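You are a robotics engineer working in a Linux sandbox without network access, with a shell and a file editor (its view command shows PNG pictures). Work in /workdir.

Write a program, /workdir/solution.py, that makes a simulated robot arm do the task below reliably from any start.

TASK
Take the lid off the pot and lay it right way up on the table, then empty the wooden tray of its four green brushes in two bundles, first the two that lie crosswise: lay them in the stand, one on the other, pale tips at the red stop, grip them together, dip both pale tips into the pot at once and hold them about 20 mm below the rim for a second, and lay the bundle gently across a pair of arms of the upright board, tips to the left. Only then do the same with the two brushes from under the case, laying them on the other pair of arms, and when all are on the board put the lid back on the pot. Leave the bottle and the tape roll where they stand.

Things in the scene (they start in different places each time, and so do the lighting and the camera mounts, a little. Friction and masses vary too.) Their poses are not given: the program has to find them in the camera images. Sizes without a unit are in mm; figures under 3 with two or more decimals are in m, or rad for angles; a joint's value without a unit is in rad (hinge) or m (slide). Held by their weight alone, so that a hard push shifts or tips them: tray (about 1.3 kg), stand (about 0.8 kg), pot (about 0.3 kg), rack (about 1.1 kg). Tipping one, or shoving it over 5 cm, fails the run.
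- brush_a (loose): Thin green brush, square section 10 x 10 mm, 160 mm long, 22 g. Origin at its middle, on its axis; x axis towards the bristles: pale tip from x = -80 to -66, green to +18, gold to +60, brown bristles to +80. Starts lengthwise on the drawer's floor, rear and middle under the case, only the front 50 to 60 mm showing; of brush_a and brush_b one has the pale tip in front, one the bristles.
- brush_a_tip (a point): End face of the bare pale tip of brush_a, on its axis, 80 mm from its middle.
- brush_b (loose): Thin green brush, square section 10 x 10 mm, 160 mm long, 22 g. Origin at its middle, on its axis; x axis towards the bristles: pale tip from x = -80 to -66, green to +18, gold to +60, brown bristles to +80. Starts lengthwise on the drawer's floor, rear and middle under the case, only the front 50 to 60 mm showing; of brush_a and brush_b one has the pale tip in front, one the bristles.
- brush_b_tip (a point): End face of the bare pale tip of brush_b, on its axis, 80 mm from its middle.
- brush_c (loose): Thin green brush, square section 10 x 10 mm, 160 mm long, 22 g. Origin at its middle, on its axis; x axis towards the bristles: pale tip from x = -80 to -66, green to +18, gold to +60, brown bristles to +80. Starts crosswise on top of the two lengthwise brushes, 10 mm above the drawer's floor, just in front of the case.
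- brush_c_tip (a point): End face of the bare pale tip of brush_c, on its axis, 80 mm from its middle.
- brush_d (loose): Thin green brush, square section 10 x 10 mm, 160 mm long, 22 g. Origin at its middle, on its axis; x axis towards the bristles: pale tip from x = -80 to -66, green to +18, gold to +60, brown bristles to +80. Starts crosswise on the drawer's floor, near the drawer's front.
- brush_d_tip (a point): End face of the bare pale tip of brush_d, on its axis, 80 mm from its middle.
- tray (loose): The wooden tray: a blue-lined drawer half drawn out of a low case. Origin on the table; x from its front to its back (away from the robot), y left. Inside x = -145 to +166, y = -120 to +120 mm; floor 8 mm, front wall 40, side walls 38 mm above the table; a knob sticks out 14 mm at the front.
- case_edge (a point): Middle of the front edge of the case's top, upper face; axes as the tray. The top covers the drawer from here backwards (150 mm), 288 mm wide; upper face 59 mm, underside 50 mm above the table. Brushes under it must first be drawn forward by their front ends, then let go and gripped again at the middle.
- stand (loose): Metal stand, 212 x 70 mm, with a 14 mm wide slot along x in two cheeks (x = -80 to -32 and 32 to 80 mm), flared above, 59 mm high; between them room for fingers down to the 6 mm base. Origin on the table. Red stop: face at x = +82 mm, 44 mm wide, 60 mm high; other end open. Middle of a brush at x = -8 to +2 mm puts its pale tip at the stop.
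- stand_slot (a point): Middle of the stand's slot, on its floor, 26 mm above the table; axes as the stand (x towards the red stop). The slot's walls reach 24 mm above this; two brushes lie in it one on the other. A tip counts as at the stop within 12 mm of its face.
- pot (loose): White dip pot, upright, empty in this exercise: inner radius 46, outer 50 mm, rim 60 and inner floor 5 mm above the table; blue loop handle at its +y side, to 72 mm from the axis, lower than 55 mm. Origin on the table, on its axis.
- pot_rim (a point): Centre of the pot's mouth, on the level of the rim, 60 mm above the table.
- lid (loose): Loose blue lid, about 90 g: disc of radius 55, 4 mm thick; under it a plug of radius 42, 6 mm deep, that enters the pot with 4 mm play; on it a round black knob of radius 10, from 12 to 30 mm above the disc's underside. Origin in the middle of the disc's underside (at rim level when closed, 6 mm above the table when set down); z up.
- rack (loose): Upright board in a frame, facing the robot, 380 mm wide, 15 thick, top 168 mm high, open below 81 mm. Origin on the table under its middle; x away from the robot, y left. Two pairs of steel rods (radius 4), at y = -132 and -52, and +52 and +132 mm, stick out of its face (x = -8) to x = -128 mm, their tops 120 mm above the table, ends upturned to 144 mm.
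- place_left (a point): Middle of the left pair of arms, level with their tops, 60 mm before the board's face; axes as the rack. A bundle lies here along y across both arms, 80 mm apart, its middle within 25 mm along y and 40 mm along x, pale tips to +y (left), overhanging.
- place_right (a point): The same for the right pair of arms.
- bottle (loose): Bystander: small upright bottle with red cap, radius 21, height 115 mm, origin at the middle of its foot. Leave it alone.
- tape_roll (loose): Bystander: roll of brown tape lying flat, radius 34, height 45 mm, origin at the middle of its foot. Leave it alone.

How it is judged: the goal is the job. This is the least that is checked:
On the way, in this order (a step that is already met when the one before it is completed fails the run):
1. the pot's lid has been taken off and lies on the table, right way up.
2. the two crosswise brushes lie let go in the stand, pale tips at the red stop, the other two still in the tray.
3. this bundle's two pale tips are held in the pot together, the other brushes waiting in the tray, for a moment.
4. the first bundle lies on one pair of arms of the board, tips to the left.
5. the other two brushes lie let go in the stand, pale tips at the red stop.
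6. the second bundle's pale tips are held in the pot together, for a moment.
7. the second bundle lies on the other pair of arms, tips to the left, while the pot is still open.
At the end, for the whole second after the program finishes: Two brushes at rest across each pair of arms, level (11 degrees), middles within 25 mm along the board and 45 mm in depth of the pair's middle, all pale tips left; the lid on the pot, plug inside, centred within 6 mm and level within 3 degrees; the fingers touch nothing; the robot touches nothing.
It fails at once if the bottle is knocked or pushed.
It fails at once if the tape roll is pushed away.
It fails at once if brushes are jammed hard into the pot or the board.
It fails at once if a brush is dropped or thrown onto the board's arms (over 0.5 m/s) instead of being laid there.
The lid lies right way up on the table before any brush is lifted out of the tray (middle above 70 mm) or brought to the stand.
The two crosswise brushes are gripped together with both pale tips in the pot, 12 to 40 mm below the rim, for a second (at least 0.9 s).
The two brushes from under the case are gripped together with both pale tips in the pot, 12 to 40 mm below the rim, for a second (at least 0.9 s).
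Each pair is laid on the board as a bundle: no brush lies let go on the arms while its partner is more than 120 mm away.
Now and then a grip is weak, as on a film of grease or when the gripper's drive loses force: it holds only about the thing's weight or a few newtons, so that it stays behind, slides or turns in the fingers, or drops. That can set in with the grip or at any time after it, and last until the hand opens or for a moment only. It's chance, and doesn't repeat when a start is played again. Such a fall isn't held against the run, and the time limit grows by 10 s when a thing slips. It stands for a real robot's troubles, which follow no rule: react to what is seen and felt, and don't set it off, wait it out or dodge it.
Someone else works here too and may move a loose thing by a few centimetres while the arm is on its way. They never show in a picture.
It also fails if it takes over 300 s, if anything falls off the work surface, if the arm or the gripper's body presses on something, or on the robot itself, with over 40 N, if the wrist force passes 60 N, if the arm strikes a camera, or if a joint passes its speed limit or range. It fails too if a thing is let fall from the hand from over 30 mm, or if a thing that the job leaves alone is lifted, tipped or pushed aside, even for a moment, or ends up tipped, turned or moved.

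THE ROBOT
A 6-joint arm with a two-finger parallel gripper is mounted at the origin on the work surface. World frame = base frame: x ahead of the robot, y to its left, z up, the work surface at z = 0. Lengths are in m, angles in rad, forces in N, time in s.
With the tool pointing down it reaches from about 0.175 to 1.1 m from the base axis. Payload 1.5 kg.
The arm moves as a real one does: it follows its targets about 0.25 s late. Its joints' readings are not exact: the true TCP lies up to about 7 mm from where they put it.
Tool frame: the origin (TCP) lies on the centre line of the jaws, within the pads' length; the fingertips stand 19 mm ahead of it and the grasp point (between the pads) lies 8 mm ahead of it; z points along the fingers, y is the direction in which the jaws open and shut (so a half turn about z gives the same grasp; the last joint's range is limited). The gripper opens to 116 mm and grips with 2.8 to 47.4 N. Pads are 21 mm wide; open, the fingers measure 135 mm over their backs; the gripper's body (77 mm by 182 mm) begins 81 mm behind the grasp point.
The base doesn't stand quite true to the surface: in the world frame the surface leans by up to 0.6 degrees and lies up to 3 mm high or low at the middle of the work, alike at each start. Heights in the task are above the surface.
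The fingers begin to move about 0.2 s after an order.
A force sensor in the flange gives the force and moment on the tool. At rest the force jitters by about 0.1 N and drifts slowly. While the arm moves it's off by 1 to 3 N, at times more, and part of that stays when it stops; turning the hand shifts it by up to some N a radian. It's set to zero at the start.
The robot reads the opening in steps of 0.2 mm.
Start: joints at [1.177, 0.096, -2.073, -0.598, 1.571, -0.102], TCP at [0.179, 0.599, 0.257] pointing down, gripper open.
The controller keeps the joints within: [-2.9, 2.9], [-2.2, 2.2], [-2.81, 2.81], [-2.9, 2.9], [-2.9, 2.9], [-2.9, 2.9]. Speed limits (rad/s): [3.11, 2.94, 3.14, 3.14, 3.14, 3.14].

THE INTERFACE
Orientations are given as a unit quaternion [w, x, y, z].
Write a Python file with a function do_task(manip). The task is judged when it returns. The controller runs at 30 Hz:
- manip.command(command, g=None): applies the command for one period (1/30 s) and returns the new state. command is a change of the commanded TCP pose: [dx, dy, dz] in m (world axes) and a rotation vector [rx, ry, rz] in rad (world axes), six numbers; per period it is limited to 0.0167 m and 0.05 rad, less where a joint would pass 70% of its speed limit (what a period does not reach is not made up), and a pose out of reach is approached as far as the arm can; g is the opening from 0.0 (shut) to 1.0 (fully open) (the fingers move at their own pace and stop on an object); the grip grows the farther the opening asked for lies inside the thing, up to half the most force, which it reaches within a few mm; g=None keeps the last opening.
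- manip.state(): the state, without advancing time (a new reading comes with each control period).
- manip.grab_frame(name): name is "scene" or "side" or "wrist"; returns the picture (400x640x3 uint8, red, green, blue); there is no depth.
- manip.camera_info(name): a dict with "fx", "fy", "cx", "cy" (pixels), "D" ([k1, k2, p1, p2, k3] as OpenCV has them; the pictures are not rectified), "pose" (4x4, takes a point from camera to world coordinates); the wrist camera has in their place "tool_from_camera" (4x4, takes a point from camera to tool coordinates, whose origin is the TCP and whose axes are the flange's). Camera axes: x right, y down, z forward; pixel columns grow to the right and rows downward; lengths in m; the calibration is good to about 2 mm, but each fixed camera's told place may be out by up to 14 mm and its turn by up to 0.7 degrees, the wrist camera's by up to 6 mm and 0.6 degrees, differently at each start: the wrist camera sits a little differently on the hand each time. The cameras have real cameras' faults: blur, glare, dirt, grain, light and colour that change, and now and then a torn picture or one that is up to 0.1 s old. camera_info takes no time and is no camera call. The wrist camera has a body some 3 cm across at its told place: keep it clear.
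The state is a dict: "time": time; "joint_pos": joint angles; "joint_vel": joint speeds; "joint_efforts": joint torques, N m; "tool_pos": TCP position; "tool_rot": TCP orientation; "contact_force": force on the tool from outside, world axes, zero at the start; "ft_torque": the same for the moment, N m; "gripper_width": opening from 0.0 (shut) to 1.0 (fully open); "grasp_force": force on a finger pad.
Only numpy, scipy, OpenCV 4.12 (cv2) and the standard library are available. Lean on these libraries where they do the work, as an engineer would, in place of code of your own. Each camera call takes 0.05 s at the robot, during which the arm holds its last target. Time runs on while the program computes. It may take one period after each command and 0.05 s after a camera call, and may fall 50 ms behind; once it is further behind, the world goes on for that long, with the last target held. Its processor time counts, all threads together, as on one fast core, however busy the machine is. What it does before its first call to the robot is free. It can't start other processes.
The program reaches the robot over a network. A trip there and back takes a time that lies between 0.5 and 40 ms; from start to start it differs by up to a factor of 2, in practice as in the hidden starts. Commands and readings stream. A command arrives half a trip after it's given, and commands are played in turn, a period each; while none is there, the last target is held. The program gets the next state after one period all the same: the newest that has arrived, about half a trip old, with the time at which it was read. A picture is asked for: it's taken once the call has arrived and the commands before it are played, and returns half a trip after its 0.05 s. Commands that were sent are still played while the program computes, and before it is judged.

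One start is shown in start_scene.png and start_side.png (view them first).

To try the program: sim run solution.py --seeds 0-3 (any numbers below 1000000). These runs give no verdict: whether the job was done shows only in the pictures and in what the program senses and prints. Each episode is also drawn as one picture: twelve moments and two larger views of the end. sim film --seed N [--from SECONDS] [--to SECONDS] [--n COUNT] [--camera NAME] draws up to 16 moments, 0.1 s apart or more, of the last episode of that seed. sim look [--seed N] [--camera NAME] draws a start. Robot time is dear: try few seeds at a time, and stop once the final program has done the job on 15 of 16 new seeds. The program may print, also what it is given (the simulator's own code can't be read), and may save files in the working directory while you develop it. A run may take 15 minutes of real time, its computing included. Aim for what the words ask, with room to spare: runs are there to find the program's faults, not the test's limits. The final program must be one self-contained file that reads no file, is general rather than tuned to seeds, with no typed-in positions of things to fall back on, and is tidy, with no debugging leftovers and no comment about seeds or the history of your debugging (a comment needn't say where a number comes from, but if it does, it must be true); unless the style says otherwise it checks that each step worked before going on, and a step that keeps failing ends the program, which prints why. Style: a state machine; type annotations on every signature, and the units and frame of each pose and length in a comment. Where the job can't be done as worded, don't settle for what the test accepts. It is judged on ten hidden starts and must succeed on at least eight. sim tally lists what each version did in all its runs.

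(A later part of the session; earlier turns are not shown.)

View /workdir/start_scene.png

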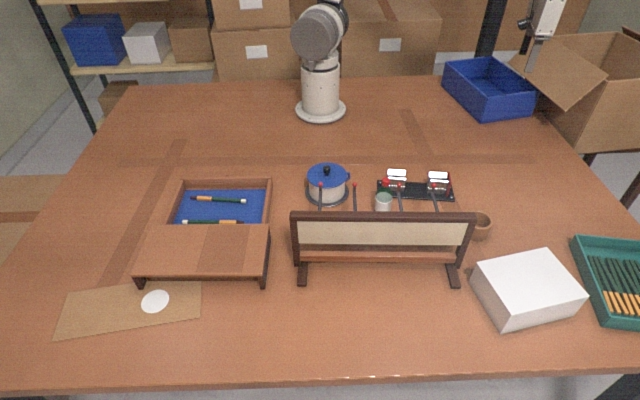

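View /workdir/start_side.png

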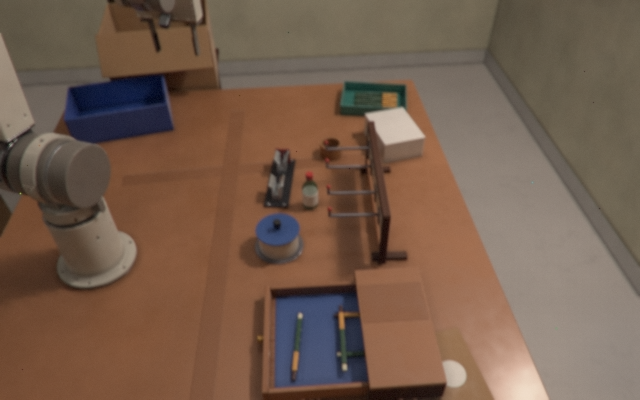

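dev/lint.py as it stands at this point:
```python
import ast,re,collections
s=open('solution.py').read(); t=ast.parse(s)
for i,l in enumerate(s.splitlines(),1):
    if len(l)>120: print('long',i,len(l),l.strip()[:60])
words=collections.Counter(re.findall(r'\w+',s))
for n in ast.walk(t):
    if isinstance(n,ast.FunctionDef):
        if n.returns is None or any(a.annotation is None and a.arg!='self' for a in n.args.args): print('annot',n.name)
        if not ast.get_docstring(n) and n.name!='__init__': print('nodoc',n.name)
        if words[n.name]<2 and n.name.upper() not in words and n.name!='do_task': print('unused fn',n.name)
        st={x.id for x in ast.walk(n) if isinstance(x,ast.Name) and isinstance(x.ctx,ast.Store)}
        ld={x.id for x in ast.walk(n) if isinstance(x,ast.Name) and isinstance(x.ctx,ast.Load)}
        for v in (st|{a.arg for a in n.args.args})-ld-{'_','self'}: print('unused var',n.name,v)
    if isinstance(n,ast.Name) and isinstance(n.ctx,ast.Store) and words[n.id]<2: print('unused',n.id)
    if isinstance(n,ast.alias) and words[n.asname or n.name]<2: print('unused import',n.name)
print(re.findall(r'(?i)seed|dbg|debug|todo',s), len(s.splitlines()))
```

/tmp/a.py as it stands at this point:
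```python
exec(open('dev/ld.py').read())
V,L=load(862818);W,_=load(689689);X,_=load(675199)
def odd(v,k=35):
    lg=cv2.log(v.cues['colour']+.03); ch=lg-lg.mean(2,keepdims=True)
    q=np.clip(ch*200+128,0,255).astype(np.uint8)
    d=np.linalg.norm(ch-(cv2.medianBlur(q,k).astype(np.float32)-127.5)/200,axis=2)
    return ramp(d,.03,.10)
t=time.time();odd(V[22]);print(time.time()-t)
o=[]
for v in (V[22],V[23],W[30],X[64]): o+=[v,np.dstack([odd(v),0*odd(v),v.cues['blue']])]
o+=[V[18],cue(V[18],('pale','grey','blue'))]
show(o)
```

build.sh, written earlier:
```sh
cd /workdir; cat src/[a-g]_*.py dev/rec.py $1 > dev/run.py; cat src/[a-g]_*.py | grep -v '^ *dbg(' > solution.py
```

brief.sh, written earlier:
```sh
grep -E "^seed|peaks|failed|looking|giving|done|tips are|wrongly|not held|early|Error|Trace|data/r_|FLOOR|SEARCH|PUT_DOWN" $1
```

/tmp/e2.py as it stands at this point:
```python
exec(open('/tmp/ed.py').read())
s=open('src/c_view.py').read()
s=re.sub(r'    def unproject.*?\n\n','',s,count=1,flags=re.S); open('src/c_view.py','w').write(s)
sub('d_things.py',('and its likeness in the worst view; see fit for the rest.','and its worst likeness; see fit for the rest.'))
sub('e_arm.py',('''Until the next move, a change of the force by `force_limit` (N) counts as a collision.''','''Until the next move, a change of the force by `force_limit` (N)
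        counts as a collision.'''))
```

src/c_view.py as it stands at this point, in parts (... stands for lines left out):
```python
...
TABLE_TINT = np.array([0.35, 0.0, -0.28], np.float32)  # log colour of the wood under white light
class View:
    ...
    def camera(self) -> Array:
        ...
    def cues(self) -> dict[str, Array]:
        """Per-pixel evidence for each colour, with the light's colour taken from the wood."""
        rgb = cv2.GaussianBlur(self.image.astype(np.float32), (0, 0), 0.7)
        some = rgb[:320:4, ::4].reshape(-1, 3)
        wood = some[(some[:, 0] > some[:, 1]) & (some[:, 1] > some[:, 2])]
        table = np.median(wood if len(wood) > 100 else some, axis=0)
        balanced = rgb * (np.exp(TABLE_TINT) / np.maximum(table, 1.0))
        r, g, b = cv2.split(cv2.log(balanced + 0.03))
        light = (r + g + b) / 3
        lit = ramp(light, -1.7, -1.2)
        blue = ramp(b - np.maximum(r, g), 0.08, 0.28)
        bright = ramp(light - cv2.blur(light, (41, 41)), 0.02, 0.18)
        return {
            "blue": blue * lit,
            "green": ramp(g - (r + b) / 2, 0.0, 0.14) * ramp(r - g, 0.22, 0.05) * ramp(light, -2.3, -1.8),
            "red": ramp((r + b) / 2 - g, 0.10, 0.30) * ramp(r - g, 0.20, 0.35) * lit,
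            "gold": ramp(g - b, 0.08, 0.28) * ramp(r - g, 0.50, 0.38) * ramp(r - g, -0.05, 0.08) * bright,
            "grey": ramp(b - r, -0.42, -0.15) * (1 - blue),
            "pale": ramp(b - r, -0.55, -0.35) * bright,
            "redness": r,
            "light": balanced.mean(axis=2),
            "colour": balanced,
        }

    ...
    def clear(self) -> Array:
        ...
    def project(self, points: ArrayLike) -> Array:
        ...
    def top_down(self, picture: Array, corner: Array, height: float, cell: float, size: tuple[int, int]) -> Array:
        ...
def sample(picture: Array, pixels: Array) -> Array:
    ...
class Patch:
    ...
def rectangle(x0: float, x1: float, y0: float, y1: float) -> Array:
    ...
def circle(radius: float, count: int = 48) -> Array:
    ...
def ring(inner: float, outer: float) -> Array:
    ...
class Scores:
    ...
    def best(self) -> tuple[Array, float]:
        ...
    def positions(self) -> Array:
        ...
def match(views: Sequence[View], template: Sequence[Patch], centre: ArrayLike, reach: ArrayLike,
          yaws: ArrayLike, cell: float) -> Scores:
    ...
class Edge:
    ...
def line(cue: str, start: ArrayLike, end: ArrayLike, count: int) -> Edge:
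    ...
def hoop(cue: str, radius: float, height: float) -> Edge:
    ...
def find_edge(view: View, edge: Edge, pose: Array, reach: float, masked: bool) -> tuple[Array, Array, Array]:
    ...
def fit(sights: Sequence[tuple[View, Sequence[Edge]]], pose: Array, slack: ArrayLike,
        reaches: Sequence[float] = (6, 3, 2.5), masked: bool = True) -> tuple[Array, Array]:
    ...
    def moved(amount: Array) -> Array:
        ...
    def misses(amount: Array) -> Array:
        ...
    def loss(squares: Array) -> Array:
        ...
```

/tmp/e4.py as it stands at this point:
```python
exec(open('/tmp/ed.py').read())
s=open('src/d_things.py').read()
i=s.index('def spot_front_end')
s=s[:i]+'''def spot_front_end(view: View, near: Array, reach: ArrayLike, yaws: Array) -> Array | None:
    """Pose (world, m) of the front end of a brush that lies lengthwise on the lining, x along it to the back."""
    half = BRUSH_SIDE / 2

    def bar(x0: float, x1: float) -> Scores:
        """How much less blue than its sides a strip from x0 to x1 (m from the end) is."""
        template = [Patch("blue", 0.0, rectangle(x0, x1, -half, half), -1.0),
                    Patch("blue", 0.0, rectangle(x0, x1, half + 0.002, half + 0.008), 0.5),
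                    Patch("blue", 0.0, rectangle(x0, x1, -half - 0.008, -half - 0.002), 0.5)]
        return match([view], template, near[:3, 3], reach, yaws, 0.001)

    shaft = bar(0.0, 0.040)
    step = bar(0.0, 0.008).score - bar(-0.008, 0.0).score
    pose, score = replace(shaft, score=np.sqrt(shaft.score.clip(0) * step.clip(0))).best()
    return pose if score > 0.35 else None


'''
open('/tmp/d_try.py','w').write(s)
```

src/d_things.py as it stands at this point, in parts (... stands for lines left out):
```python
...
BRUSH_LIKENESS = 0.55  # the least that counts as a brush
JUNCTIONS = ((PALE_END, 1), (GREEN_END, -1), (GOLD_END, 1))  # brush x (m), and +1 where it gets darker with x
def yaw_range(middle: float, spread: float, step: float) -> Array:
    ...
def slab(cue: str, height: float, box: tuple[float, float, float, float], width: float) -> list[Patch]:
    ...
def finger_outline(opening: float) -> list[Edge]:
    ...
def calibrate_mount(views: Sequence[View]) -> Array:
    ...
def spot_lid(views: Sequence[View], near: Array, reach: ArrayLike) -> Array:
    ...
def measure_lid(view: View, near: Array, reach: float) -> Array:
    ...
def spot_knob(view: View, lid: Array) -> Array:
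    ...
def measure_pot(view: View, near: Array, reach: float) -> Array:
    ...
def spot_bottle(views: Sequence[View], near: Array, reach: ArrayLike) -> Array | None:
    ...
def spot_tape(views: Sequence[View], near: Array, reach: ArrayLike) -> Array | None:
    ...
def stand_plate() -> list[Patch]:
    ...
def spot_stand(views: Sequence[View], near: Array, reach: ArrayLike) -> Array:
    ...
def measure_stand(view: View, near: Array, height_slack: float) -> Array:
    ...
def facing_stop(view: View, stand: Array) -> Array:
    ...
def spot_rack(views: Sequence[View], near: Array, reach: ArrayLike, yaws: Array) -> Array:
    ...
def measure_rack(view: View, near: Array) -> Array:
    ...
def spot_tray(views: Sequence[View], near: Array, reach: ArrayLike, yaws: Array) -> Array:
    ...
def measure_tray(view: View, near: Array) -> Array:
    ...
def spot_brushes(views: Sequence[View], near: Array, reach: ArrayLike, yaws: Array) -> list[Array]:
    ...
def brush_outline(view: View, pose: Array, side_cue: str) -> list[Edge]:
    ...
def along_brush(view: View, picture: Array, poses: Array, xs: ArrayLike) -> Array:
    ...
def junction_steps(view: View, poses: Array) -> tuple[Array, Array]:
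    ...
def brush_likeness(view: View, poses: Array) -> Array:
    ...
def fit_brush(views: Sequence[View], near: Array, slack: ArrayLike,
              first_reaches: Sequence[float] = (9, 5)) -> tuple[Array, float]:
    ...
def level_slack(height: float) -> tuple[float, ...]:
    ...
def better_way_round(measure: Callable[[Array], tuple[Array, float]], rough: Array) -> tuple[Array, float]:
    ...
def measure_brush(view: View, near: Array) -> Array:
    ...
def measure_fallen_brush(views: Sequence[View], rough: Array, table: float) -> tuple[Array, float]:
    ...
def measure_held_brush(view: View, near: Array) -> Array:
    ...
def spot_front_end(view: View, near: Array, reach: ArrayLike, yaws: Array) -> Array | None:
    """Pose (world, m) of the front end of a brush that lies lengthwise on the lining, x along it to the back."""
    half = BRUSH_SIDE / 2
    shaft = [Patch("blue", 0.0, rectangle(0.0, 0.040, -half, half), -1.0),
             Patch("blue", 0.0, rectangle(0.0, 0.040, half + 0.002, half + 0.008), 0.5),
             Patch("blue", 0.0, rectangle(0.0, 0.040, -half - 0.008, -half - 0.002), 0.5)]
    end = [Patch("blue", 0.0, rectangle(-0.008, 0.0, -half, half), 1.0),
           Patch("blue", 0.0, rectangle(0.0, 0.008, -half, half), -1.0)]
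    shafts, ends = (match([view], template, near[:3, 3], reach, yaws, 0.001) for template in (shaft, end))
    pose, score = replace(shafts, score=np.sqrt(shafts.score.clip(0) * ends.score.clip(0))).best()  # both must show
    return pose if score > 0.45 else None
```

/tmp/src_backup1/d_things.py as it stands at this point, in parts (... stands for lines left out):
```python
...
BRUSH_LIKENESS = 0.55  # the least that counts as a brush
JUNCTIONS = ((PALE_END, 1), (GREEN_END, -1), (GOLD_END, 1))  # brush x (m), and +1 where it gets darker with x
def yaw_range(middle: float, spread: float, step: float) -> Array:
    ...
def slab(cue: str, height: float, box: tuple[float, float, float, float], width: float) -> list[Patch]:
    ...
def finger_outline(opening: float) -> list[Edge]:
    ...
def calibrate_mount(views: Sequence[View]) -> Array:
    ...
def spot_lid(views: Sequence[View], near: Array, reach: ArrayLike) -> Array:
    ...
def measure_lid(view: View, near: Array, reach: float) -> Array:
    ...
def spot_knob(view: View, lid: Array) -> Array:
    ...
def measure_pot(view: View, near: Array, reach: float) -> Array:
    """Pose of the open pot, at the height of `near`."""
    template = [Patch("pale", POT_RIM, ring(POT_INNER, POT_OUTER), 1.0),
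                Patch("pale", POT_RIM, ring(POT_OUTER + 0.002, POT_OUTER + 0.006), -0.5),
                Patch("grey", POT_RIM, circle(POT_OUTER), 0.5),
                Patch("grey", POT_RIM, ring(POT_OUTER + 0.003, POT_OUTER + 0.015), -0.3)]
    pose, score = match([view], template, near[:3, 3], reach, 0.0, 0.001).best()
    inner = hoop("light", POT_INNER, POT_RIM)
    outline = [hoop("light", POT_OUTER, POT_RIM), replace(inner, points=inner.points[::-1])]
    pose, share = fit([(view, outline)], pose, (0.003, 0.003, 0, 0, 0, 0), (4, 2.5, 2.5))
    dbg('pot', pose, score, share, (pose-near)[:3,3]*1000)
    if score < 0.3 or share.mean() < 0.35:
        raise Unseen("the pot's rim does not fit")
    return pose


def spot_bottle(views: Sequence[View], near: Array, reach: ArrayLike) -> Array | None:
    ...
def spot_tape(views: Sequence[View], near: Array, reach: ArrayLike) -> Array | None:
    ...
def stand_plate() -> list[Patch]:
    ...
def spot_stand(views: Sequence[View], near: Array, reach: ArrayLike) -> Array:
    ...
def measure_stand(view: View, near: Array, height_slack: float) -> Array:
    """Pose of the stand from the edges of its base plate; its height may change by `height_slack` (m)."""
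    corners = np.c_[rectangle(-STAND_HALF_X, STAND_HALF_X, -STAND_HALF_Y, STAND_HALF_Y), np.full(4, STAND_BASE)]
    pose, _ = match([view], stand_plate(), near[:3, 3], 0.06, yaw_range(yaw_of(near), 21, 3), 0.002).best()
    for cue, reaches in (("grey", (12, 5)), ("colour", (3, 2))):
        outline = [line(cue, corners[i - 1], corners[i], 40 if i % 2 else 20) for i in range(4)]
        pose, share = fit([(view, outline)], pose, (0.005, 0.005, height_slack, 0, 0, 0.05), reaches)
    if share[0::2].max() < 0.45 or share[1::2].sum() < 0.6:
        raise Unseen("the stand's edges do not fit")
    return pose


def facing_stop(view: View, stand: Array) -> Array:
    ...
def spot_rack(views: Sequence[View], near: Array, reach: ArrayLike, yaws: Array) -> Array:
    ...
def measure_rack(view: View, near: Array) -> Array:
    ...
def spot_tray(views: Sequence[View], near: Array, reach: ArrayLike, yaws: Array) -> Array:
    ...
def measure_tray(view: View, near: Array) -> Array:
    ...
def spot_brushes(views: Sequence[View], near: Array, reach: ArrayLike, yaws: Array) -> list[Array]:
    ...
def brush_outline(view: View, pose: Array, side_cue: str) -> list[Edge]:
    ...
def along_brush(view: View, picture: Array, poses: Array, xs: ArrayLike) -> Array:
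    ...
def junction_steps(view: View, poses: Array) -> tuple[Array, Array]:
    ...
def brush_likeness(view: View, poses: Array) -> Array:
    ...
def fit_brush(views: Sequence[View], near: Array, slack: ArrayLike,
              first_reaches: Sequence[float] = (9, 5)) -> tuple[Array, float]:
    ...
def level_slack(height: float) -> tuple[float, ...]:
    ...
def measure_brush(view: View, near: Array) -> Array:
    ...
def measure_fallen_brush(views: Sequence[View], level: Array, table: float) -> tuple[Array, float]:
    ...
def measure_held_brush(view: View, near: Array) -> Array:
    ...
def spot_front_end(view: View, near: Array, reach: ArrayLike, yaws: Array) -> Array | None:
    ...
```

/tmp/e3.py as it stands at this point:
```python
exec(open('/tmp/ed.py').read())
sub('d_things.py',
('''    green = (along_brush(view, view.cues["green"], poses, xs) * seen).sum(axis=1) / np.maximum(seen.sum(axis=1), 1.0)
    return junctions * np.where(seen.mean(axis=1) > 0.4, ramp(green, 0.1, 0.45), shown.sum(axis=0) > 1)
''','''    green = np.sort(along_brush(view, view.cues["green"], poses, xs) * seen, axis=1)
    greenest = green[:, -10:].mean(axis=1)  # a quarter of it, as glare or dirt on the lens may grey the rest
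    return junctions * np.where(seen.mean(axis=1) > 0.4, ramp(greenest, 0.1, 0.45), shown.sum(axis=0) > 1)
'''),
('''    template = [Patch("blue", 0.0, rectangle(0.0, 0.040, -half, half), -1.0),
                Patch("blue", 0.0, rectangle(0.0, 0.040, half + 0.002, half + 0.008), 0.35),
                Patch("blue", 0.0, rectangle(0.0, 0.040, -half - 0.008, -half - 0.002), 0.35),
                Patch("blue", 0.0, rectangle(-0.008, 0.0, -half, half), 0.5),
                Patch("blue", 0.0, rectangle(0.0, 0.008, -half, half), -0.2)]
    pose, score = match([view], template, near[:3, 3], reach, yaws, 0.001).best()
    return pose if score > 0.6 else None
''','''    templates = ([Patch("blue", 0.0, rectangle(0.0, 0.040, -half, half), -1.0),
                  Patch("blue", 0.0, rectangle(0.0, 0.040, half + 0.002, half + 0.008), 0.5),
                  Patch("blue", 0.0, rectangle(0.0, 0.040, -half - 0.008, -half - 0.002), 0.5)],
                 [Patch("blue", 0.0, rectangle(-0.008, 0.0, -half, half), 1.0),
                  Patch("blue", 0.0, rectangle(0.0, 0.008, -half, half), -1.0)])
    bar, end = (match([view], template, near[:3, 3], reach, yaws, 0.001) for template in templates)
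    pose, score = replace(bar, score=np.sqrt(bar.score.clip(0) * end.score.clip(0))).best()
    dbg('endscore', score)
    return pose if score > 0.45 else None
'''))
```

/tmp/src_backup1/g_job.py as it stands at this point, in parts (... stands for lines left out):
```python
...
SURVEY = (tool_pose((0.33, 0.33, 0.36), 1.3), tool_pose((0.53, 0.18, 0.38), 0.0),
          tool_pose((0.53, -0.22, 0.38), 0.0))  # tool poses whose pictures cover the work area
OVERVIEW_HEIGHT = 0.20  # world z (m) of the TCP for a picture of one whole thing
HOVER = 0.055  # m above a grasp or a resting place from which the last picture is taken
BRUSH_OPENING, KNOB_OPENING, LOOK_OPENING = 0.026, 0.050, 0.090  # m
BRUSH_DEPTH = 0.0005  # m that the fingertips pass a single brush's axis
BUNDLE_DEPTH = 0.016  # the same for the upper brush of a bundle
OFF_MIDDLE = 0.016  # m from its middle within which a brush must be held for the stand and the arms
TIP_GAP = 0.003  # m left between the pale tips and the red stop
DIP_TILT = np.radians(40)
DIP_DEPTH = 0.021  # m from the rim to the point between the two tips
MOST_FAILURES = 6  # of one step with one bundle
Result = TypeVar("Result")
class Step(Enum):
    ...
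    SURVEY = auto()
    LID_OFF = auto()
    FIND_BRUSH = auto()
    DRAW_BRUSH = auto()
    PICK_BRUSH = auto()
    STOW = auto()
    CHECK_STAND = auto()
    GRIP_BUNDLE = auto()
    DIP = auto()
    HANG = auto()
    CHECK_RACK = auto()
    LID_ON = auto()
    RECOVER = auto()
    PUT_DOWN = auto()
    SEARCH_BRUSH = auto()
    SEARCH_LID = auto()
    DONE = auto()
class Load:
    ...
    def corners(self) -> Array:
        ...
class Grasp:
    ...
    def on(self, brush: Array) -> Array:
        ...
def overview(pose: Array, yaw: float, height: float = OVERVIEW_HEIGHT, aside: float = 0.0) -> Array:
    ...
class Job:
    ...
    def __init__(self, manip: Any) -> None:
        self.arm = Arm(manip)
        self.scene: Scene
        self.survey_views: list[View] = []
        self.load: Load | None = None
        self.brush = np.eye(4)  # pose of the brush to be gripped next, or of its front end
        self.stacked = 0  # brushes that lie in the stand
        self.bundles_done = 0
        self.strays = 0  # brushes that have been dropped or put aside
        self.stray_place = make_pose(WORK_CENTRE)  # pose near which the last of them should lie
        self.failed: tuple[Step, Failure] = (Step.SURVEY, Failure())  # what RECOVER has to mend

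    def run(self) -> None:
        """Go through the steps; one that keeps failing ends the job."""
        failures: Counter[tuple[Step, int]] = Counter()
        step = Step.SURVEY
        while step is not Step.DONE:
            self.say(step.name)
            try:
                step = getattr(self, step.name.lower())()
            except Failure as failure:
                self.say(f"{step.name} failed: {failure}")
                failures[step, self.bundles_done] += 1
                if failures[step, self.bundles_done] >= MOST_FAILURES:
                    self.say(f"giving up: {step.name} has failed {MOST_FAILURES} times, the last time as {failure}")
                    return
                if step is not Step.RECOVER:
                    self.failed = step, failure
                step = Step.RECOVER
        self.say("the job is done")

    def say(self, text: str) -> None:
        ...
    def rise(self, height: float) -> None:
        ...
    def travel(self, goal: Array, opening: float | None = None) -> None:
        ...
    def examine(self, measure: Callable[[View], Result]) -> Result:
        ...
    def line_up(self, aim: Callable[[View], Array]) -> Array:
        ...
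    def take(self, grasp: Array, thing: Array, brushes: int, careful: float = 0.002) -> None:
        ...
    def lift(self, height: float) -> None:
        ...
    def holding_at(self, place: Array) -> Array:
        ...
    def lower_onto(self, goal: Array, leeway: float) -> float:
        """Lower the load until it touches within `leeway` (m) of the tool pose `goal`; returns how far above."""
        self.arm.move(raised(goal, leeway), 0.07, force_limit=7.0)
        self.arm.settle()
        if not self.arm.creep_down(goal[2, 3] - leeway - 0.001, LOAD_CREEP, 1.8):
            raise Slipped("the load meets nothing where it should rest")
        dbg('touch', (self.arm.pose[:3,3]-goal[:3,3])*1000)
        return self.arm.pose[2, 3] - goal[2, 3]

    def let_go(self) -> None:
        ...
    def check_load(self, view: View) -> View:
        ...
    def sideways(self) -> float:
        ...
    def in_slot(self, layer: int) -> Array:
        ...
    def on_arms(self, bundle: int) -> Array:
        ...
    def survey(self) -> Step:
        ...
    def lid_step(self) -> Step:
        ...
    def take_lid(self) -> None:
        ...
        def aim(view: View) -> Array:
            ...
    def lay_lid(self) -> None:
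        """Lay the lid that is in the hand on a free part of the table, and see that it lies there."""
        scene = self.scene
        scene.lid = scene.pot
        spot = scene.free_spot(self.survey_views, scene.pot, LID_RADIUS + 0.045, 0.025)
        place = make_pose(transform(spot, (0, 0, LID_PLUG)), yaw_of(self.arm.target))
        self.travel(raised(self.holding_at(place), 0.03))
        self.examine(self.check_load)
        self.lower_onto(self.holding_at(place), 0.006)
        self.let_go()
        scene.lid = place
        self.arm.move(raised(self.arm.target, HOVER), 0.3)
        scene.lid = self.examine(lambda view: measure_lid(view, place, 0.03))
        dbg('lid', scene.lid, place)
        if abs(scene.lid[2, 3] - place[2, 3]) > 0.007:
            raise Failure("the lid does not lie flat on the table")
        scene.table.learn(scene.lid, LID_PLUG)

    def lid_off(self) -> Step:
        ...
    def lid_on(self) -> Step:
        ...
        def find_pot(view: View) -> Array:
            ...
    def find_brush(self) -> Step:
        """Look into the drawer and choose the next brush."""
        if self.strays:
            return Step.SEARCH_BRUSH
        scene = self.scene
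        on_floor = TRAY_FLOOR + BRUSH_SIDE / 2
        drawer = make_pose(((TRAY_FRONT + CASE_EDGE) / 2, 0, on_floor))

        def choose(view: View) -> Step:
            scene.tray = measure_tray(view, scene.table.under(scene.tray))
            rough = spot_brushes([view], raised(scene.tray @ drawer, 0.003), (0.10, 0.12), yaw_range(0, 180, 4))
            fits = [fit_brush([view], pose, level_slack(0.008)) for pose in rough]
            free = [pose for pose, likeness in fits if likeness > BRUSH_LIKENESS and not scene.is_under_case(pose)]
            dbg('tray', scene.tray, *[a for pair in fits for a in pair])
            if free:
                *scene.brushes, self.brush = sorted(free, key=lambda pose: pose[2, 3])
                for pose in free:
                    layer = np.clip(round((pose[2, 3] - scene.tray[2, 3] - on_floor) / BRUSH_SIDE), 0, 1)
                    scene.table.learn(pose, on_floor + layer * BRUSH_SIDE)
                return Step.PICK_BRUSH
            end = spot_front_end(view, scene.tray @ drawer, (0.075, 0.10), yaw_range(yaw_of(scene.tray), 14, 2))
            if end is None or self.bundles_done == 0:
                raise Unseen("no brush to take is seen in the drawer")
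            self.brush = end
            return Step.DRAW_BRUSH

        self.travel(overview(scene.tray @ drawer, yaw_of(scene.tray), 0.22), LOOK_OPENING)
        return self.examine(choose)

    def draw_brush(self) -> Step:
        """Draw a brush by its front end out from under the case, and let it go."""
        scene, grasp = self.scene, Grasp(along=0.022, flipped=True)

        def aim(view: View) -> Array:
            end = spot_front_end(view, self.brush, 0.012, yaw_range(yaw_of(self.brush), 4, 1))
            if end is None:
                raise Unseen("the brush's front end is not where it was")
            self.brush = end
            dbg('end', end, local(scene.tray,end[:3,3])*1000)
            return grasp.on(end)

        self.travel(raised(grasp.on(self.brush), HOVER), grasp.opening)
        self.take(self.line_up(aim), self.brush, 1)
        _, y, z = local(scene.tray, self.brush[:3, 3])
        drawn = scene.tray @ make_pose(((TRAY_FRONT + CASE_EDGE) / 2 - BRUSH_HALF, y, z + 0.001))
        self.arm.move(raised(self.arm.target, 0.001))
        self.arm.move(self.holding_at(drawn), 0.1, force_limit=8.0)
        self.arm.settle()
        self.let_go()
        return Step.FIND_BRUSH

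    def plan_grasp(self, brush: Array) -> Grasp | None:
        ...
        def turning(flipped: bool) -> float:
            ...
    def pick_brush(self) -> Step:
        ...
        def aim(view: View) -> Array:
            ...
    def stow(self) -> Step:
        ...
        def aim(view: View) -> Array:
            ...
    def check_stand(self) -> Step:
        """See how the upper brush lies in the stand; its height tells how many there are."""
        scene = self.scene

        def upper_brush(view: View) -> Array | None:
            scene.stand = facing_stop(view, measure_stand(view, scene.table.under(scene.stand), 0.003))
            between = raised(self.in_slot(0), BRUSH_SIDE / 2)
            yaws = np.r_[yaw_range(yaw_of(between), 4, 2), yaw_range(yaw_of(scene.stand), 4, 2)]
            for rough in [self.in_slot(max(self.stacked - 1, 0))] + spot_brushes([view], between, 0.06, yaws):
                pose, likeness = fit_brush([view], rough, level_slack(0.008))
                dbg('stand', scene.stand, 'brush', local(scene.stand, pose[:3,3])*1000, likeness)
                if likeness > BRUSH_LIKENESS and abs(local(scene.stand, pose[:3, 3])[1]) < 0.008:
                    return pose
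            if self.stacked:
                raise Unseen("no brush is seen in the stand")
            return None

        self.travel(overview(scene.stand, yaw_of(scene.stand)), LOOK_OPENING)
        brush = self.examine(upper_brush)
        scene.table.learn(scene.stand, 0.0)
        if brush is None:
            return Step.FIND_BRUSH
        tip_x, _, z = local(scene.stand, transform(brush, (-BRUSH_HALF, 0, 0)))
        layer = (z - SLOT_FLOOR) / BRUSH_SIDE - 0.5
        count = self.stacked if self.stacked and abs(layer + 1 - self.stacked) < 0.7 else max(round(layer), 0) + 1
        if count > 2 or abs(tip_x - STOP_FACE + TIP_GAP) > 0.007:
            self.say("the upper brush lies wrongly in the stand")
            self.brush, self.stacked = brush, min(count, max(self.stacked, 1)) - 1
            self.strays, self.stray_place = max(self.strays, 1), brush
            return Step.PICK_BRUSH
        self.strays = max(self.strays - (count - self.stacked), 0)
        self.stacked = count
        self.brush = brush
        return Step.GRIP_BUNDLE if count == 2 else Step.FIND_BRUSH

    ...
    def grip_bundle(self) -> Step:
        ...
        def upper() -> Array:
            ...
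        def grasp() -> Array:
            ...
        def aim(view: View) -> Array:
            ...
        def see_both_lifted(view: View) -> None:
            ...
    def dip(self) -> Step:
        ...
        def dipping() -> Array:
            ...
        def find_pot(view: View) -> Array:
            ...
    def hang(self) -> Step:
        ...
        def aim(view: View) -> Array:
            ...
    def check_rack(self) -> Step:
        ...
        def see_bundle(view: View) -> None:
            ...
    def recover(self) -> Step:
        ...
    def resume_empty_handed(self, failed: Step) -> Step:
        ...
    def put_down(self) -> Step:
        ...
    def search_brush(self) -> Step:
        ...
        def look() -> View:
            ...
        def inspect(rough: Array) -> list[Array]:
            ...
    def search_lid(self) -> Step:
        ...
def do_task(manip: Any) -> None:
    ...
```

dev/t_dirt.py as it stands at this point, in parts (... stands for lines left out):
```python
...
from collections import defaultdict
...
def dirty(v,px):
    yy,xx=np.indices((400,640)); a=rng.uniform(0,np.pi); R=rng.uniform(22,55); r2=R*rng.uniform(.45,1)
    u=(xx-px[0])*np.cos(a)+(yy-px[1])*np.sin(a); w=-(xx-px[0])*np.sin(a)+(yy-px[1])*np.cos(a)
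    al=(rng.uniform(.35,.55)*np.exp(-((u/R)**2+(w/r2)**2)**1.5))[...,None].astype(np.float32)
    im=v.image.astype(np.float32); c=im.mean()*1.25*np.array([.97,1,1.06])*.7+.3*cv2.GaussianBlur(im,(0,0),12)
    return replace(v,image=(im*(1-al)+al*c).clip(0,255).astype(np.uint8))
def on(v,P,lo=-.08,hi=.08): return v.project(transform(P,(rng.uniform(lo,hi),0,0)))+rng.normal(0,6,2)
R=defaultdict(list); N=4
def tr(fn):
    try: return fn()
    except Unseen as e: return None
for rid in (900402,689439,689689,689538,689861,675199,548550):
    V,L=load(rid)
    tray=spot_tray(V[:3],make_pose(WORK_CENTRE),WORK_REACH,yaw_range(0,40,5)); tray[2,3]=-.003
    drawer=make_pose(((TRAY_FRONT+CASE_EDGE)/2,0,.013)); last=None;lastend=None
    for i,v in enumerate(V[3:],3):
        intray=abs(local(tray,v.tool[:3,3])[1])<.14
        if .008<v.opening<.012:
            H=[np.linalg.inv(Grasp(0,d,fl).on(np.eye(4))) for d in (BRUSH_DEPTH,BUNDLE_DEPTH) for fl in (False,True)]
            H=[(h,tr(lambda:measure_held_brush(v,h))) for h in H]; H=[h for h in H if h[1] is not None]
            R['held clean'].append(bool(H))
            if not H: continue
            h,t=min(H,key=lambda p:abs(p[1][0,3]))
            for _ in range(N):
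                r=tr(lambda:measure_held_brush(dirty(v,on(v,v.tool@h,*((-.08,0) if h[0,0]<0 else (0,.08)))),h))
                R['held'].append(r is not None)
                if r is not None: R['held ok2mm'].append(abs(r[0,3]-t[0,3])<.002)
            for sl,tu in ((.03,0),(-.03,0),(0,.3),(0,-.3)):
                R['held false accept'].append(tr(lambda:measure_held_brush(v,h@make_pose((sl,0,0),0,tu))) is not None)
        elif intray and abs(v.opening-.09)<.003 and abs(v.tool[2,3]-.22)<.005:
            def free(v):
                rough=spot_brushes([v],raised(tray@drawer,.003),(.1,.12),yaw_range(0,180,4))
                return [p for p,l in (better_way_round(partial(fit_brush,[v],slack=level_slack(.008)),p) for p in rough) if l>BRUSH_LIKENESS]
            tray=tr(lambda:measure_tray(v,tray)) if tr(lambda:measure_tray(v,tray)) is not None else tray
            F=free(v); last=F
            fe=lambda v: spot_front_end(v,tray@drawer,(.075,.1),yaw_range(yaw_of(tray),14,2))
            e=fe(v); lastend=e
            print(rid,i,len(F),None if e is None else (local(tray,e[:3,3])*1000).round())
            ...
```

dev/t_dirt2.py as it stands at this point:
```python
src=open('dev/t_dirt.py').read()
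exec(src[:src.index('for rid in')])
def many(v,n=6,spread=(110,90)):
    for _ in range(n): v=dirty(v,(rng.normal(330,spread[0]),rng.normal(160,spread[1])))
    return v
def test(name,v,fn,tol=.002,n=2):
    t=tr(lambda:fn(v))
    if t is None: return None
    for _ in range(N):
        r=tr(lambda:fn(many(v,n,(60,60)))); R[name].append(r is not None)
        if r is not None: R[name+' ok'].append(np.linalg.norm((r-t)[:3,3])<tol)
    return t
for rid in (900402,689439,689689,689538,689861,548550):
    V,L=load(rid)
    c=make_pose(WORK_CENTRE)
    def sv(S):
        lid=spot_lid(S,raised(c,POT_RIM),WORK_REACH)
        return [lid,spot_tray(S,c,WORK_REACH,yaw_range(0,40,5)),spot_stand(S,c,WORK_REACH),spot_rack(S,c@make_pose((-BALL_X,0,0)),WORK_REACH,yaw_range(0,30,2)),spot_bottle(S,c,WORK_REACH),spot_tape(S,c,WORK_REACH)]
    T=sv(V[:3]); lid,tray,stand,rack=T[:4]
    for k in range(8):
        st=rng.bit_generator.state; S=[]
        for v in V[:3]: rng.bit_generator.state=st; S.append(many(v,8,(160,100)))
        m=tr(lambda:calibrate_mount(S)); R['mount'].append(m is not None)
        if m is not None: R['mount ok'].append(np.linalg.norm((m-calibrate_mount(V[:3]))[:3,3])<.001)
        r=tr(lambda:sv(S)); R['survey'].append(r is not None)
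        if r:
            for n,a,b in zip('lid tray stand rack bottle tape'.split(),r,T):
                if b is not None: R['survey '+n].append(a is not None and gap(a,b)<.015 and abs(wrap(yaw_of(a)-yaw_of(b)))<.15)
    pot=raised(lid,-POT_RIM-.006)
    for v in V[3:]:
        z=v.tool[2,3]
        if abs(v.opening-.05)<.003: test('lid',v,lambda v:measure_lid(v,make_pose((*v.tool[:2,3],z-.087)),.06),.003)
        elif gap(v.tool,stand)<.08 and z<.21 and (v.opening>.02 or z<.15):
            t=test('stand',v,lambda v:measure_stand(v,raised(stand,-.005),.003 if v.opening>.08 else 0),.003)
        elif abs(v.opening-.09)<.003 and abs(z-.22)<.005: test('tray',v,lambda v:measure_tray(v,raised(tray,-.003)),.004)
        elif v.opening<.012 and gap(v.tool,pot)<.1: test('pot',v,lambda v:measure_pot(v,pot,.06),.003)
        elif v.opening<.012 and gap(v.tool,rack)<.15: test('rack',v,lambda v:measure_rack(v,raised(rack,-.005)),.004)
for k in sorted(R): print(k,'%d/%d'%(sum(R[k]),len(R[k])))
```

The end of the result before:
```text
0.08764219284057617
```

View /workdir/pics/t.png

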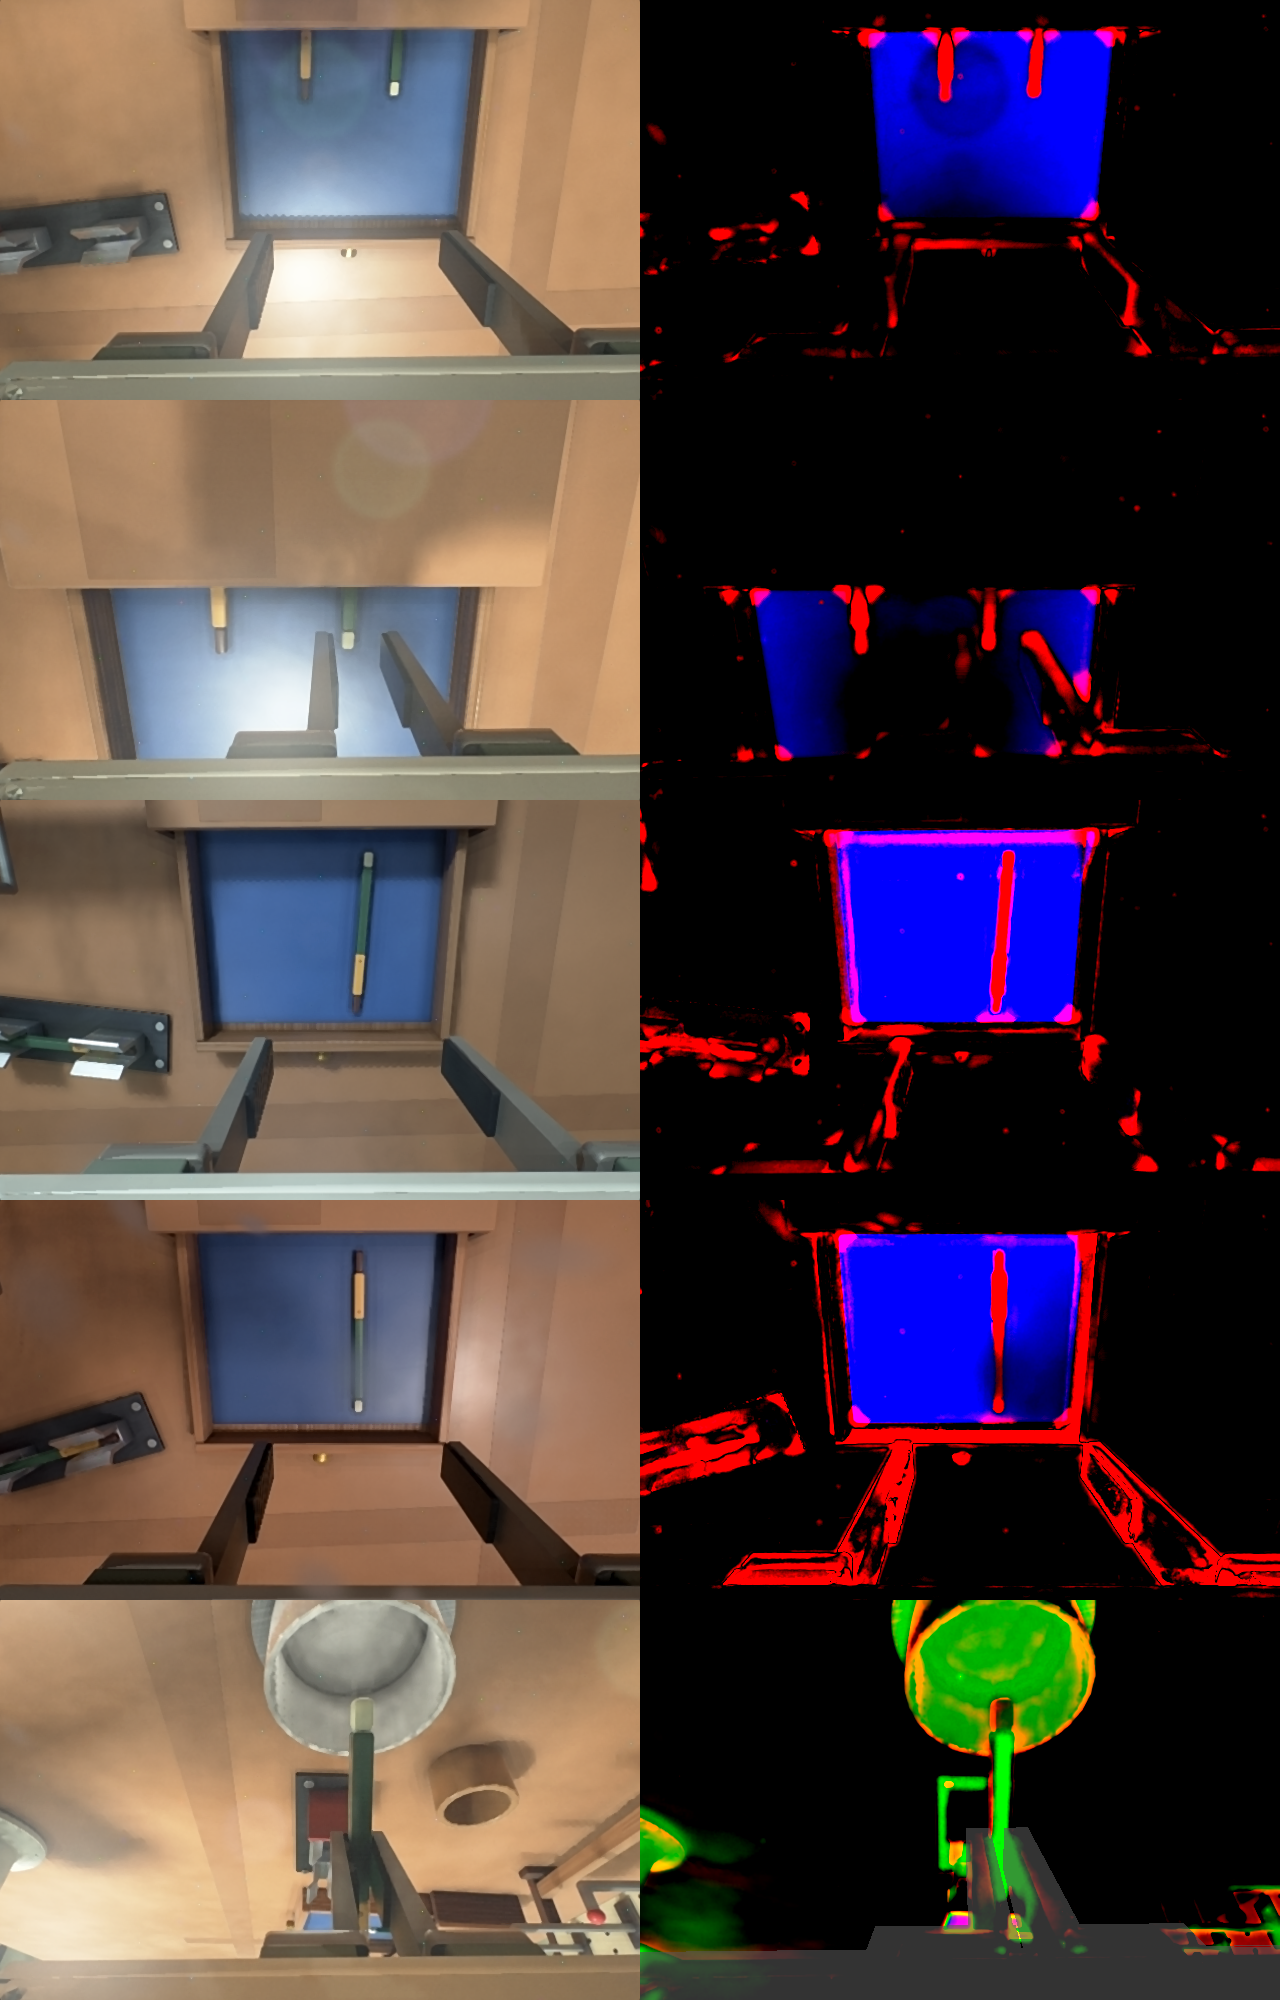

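```bash
cd /workdir && cat > /tmp/e8.py <<'E'
exec(open('/tmp/ed.py').read())
sub('c_view.py',
('''        return {
            "blue": blue * lit,
''','''        hue = np.clip(128 + 200 * cv2.merge([r - light, g - light, b - light]), 0, 255).astype(np.uint8)
        oddness = np.linalg.norm(cv2.absdiff(hue, cv2.medianBlur(hue, 35)).astype(np.float32), axis=2)
        return {
            "blue": blue * lit,
            "thin": ramp(oddness, 6, 20) * (1 - blue),  # unlike its surroundings, even where glare pales them
'''))
s=open('src/d_things.py').read()
i=s.index('    shaft = [Patch'); j=s.index('    shafts, ends =')
s=s[:i]+'''    shaft = [Patch("thin", 0.0, rectangle(0.0, 0.040, -half, half), 1.0),
             Patch("thin", 0.0, rectangle(0.0, 0.040, half + 0.002, half + 0.008), -0.5),
             Patch("thin", 0.0, rectangle(0.0, 0.040, -half - 0.008, -half - 0.002), -0.5)]
    end = [Patch("thin", 0.0, rectangle(0.0, 0.008, -half, half), 1.0),
           Patch("thin", 0.0, rectangle(-0.008, 0.0, -half, half), -1.0)]
'''+s[j:]
open('src/d_things.py','w').write(s)
sub('d_things.py',
('''    for cue, reaches in (("grey", (12, 5)), ("colour", (3, 2))):
''','''    for cue, reaches, z_slack in (("grey", (12, 5), 0.0), ("colour", (3, 2), height_slack)):
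'''),
('(0.005, 0.005, height_slack, 0, 0, 0.05)','(0.005, 0.005, z_slack, 0, 0, 0.05)'),
('if score < 0.3 or share.mean() < 0.35','if score < 0.2 or share.mean() < 0.35'),
('''    return pose if score > 0.45 else None''','''    dbg('endscore', score)
    return pose if score > 0.4 else None'''))
sub('g_job.py',
('''        self.travel(overview(scene.stand, yaw_of(scene.stand)), LOOK_OPENING)
''','''        self.travel(overview(scene.stand @ make_pose((0.04, 0, 0)), yaw_of(scene.stand)), LOOK_OPENING)
'''),
('''        scene, grasp = self.scene, Grasp(along=0.022, flipped=True)
''','''        scene = self.scene
        showing = CASE_EDGE - local(scene.tray, self.brush[:3, 3])[0]  # m of the brush in front of the case
        grasp = Grasp(along=min(0.022, showing - PAD_HALF_WIDTH - 0.012), flipped=True)
'''),
('''        step = Step.SURVEY
        try:
            while step is not Step.DONE:
                step = self.attempt(step)
''','''        try:
            while self.step is not Step.DONE:
                self.step = self.attempt(self.step)
'''),
('''        self.scene: Scene
''','''        self.step = Step.SURVEY
        self.scene: Scene
'''),
('''        self.arm.move(raised(goal, leeway), 0.07, force_limit=7.0)
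''','''        leeway += 0.004 * min(self.failures[self.step, self.bundles_done], 2)  # the height may have been misjudged
        self.arm.move(raised(goal, leeway), 0.07, force_limit=7.0)
'''),
)
E
python3 /tmp/e8.py; sh dev/build.sh; python3 dev/lint.py
sed -i 's/for rid in (900402,689439,689689,689538,689861,675199,548550)/for rid in (862818,900402,689439,689689,689538,689861,675199,548550)/' dev/t_dirt.py
sed -i 's/^R=defaultdict(list); N=4/R=defaultdict(list); N=4; ES=[]\ndef dbg(*a):\n    if a[0]=="endscore": ES.append(a[1])/; s/print(rid,i,len(F),None if e is None else (local(tray,e\[:3,3\])\*1000).round())/print(rid,i,len(F),None if e is None else (local(tray,e[:3,3])*1000).round(),round(ES[-1],2))/; s/t=fe(v); R\[.hend clean.\].append(t is not None)/&; print("   hover",rid,i,round(ES[-1],2),None if t is None else (local(lastend,t[:3,3])*1000).round(1))/' dev/t_dirt.py; python3 dev/t_dirt.py
cat > /tmp/a.py <<'E'
exec(open('dev/ld.py').read())
W,_=load(862811)
for z in (-.010,-.006,-.002,0.002): print(f(measure_stand(W[7],make_pose((.424,.232,z),np.radians(85)),.003)))
W,_=load(862818)
for z in (-.010,-.006,-.002,0.002): print(f(measure_stand(W[6],make_pose((.42,.02,z),np.radians(90)),.003)))
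t=time.time();W[9].cues;print(time.time()-t)
E
python3 /tmp/a.py
```

```text
[] 1762
862818 7 2 [-14. -44.  13.] 0.65
862818 11 1 [-15. -44.  13.] 0.87
862818 22 0 [-14. -43.  13.] 0.88
   hover 862818 23 0.65 [-1.7 -2.2  0. ]
   hover 862818 24 0.82 [-0.1  1.   0. ]
   hover 862818 25 0.85 [-1.9 -1.2  0. ]
862818 26 0 [-14. -43.  13.] 0.88
   hover 862818 27 0.85 [-1.7 -2.2  0. ]
   hover 862818 28 0.89 [-0.7 -2.1  0. ]
   hover 862818 29 0.88 [-1.7 -2.2  0. ]
900402 6 2 [-14.  37.  13.] 0.65
900402 14 1 [-14.  37.  13.] 0.84
900402 25 0 [-14.  37.  13.] 0.84
   hover 900402 26 0.82 [-3.2 -2.8  0. ]
900402 27 1 [-124.   36.   13.] 0.73
900402 31 0 [-13. -47.  13.] 0.69
   hover 900402 32 0.66 [-2.2 -2.9  0. ]
900402 33 1 [-128.  -50.   13.] 0.66
689439 7 2 [-17. -44.  13.] 0.74
689439 11 1 [-17. -44.  13.] 0.84
689439 22 0 [-17. -44.  13.] 0.85
   hover 689439 23 0.8 [-1.8 -1.3  0. ]
689439 24 1 [-15.  55.  13.] 0.69
689439 31 0 [-14.  54.  13.] 0.65
   hover 689439 32 0.64 [-3.  -0.1  0. ]
689439 33 1 [-128.   55.   13.] 0.64
689689 7 2 [ -2. -45.  13.] 0.66
689689 11 1 [-12.  40.  13.] 0.86
689689 22 0 [-12.  40.  13.] 0.86
   hover 689689 23 0.82 [-1.9 -2.1  0. ]
689689 24 1 [-131.   40.   13.] 0.85
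689689 28 0 [-13. -39.  13.] 0.69
   hover 689689 29 0.64 [-1. -0.  0.]
689689 30 1 [-115.  -42.   13.] 0.58
689538 7 2 [-12.  50.  13.] 0.68
689538 15 1 [-12.  50.  13.] 0.84
689538 26 0 [-12.  50.  13.] 0.85
   hover 689538 27 0.82 [-1.8 -1.3  0. ]
689538 28 1 [-130.   51.   13.] 0.84
689538 32 0 [-11. -49.  13.] 0.67
   hover 689538 33 0.65 [-3.  -0.2  0. ]
689538 34 1 [-114.  -51.   13.] 0.62
689861 7 2 [-12. -42.  13.] 0.69
689861 11 1 [-12. -42.  13.] 0.88
689861 22 0 [-11. -42.  13.] 0.87
   hover 689861 23 0.74 [-0.8 -2.1  0. ]
689861 24 1 [-11.  35.  13.] 0.71
689861 32 0 [-11.  35.  13.] 0.71
   hover 689861 33 0.68 [-3.9 -3.2  0. ]
689861 34 1 [-129.   33.   13.] 0.7
675199 7 2 [-15. -38.  13.] 0.74
675199 11 1 [-15. -38.  13.] 0.88
675199 56 0 [-15. -38.  13.] 0.88
   hover 675199 57 0.82 [-1.8 -1.3  0. ]
675199 58 1 [-11.  54.  13.] 0.69
675199 60 2 [-130.   52.   13.] 0.69
675199 64 1 [-67. -36.  13.] 0.58
675199 69 1 [-125.  -26.   13.] 0.61
548550 7 2 [-17. -44.  13.] 0.74
548550 11 1 [-17. -44.  13.] 0.85
end 49/52
end false 18/52
held 416/420
held clean 105/105
held false accept 185/420
held ok2mm 416/416
hend 67/68
hend clean 17/17
hend ok 67/67
hover 144/144
hover clean 36/36
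hover ok 144/144
tray 129/156
tray false 0/156
tray z3mm 129/129
(413.0 252.0 -8.0 y84.1 p-0.0)
Traceback (most recent call last):
  File "/tmp/a.py", line 3, in <module>
    for z in (-.010,-.006,-.002,0.002): print(f(measure_stand(W[7],make_pose((.424,.232,z),np.radians(85)),.003)))
                                                ~~~~~~~~~~~~~^^^^^^^^^^^^^^^^^^^^^^^^^^^^^^^^^^^^^^^^^^^^^^^^^^^
  File "<string>", line 518, in measure_stand
Unseen: the stand's edges do not fit
```

```bash
cd /workdir && cat > /tmp/a.py <<'E'
exec(open('dev/ld.py').read())
for rid,k,p,y in ((862818,6,(.42,.02),90),(675199,6,(.42,.012),100),(548550,6,(.448,.236),95)):
  W,_=load(rid)
  for z in (-.014,-.010,-.006,-.002,0.002):
    try: print(z,f(measure_stand(W[k],make_pose((*p,z),np.radians(y)),.003)))
    except Unseen as e: print(z,e)
t=time.time();W[9].cues;print(time.time()-t)
E
python3 /tmp/a.py; sim run solution.py --seeds 200,203 > w2.txt; sh dev/brief.sh w2.txt | cut -c1-200
```

```text
-0.014 (420.6 21.0 -5.2 y90.6 p-0.0)
-0.01 (420.6 20.9 -5.0 y90.6 p-0.0)
-0.006 (420.6 20.9 -4.7 y90.6 p-0.0)
-0.002 (420.6 20.9 -4.6 y90.6 p-0.0)
0.002 (420.9 19.3 2.6 y90.5 p-0.0)
-0.014 (420.6 11.7 -5.3 y100.2 p-0.0)
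-0.01 (420.6 11.7 -5.1 y100.2 p-0.0)
-0.006 (420.5 11.8 -4.8 y100.2 p-0.0)
-0.002 (420.5 11.8 -4.6 y100.2 p-0.0)
0.002 (421.0 10.2 2.0 y100.2 p-0.0)
-0.014 (449.5 230.7 -7.0 y93.3 p-0.0)
-0.01 (449.5 230.6 -6.7 y93.3 p-0.0)
-0.006 (449.5 230.6 -6.4 y93.3 p-0.0)
-0.002 (449.5 230.6 -6.3 y93.3 p-0.0)
0.002 (449.5 230.5 -5.7 y93.3 p-0.0)
0.06063222885131836
seed 200: ran (197.74 s, 3.17 s of it while the program computed)
  peaks (forces smoothed over 0.04 s; joint_speed as a share of its limit): {'wrist_N': 11.77, 'joint_speed': 0.57}
      73.5 s  the tips are 16 and 24 mm below the rim
     129.1 s  PICK_BRUSH failed: the grip is only 5.6 N
     137.4 s  PICK_BRUSH failed: the grip is only 5.6 N
     169.1 s  the tips are 16 and 24 mm below the rim
     187.9 s  looking again: the lid is not to be seen
     196.4 s  the job is done
seed 203: ran (181.53 s, 2.86 s of it while the program computed)
  peaks (forces smoothed over 0.04 s; joint_speed as a share of its limit): {'wrist_N': 9.8, 'joint_speed': 0.59}; upsets: ['stand was moved 23 mm at 15.3 s']
      74.4 s  the tips are 16 and 24 mm below the rim
     154.0 s  the tips are 16 and 24 mm below the rim
     180.2 s  the job is done
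seed 200 drawn, picture: /workdir/pics/film_48_200.png
seed 203 drawn, picture: /workdir/pics/film_48_203.png
```

```bash
cd /workdir && python3 - <<'E'
s=open('dev/t_dirt.py').read()
s=s.replace("def on(v,P",'''if os.environ.get('GLARE'):
    def dirty(v,px):
        yy,xx=np.indices((400,640)); sg=rng.uniform(40,80); px=np.array(px)+rng.normal(0,25,2)
        al=(rng.uniform(.4,.8)*np.exp(-((xx-px[0])**2+(yy-px[1])**2)/2/sg**2))[...,None].astype(np.float32)
        im=v.image.astype(np.float32); return replace(v,image=(im+(255-im)*al).clip(0,255).astype(np.uint8))
def on(v,P''',1)
open('dev/t_dirt.py','w').write(s)
s=open('dev/t_dirt2.py').read()
s=s.replace("    for _ in range(n): v=","    for _ in range(1 if os.environ.get('GLARE') else n): v=").replace("for rid in (900402","for rid in (862818,900402")
s=s.replace("        elif gap(v.tool,stand)","        elif abs(v.opening-.0194)<.002: test('lidheld',v,lambda v:measure_lid(v,make_pose((*v.tool[:2,3],z-.032)),.012),.003)\n        elif gap(v.tool,stand)")
open('dev/t_dirt2.py','w').write(s)
E
(GLARE=1 python3 dev/t_dirt.py | grep -v "^[0-9 ]" > /tmp/g1.txt &  GLARE=1 python3 dev/t_dirt2.py > /tmp/g2.txt; wait); cat /tmp/g1.txt /tmp/g2.txt
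```

```text
FALSE 689689 7 (554.5 -329.6 15.1 y-91.0 p0.0) ['(555.5 -281.4 16.8 y88.3 p-0.0)', '(461.3 -267.8 11.0 y-96.6 p0.0)']
FALSE 675199 7 (472.2 -220.5 6.8 y85.2 p-0.0) ['(571.0 -299.5 20.1 y84.3 p-0.0)', '(468.3 -268.7 8.8 y-95.3 p0.0)']
end 49/52
end false 17/52
held 278/420
held clean 105/105
held false accept 185/420
held ok2mm 278/278
hend 45/68
hend clean 17/17
hend ok 43/45
hover 127/144
hover clean 36/36
hover ok 127/127
tray 40/156
tray false 2/156
tray z3mm 40/40
lid 34/48
lid ok 34/34
lidheld 36/48
lidheld ok 36/36
mount 56/56
mount ok 56/56
pot 144/144
pot ok 144/144
rack 48/52
rack ok 48/48
stand 270/284
stand ok 267/270
survey 49/56
survey bottle 49/49
survey lid 48/49
survey rack 49/49
survey stand 49/49
survey tape 46/49
survey tray 49/49
tray 135/144
tray ok 135/135
```

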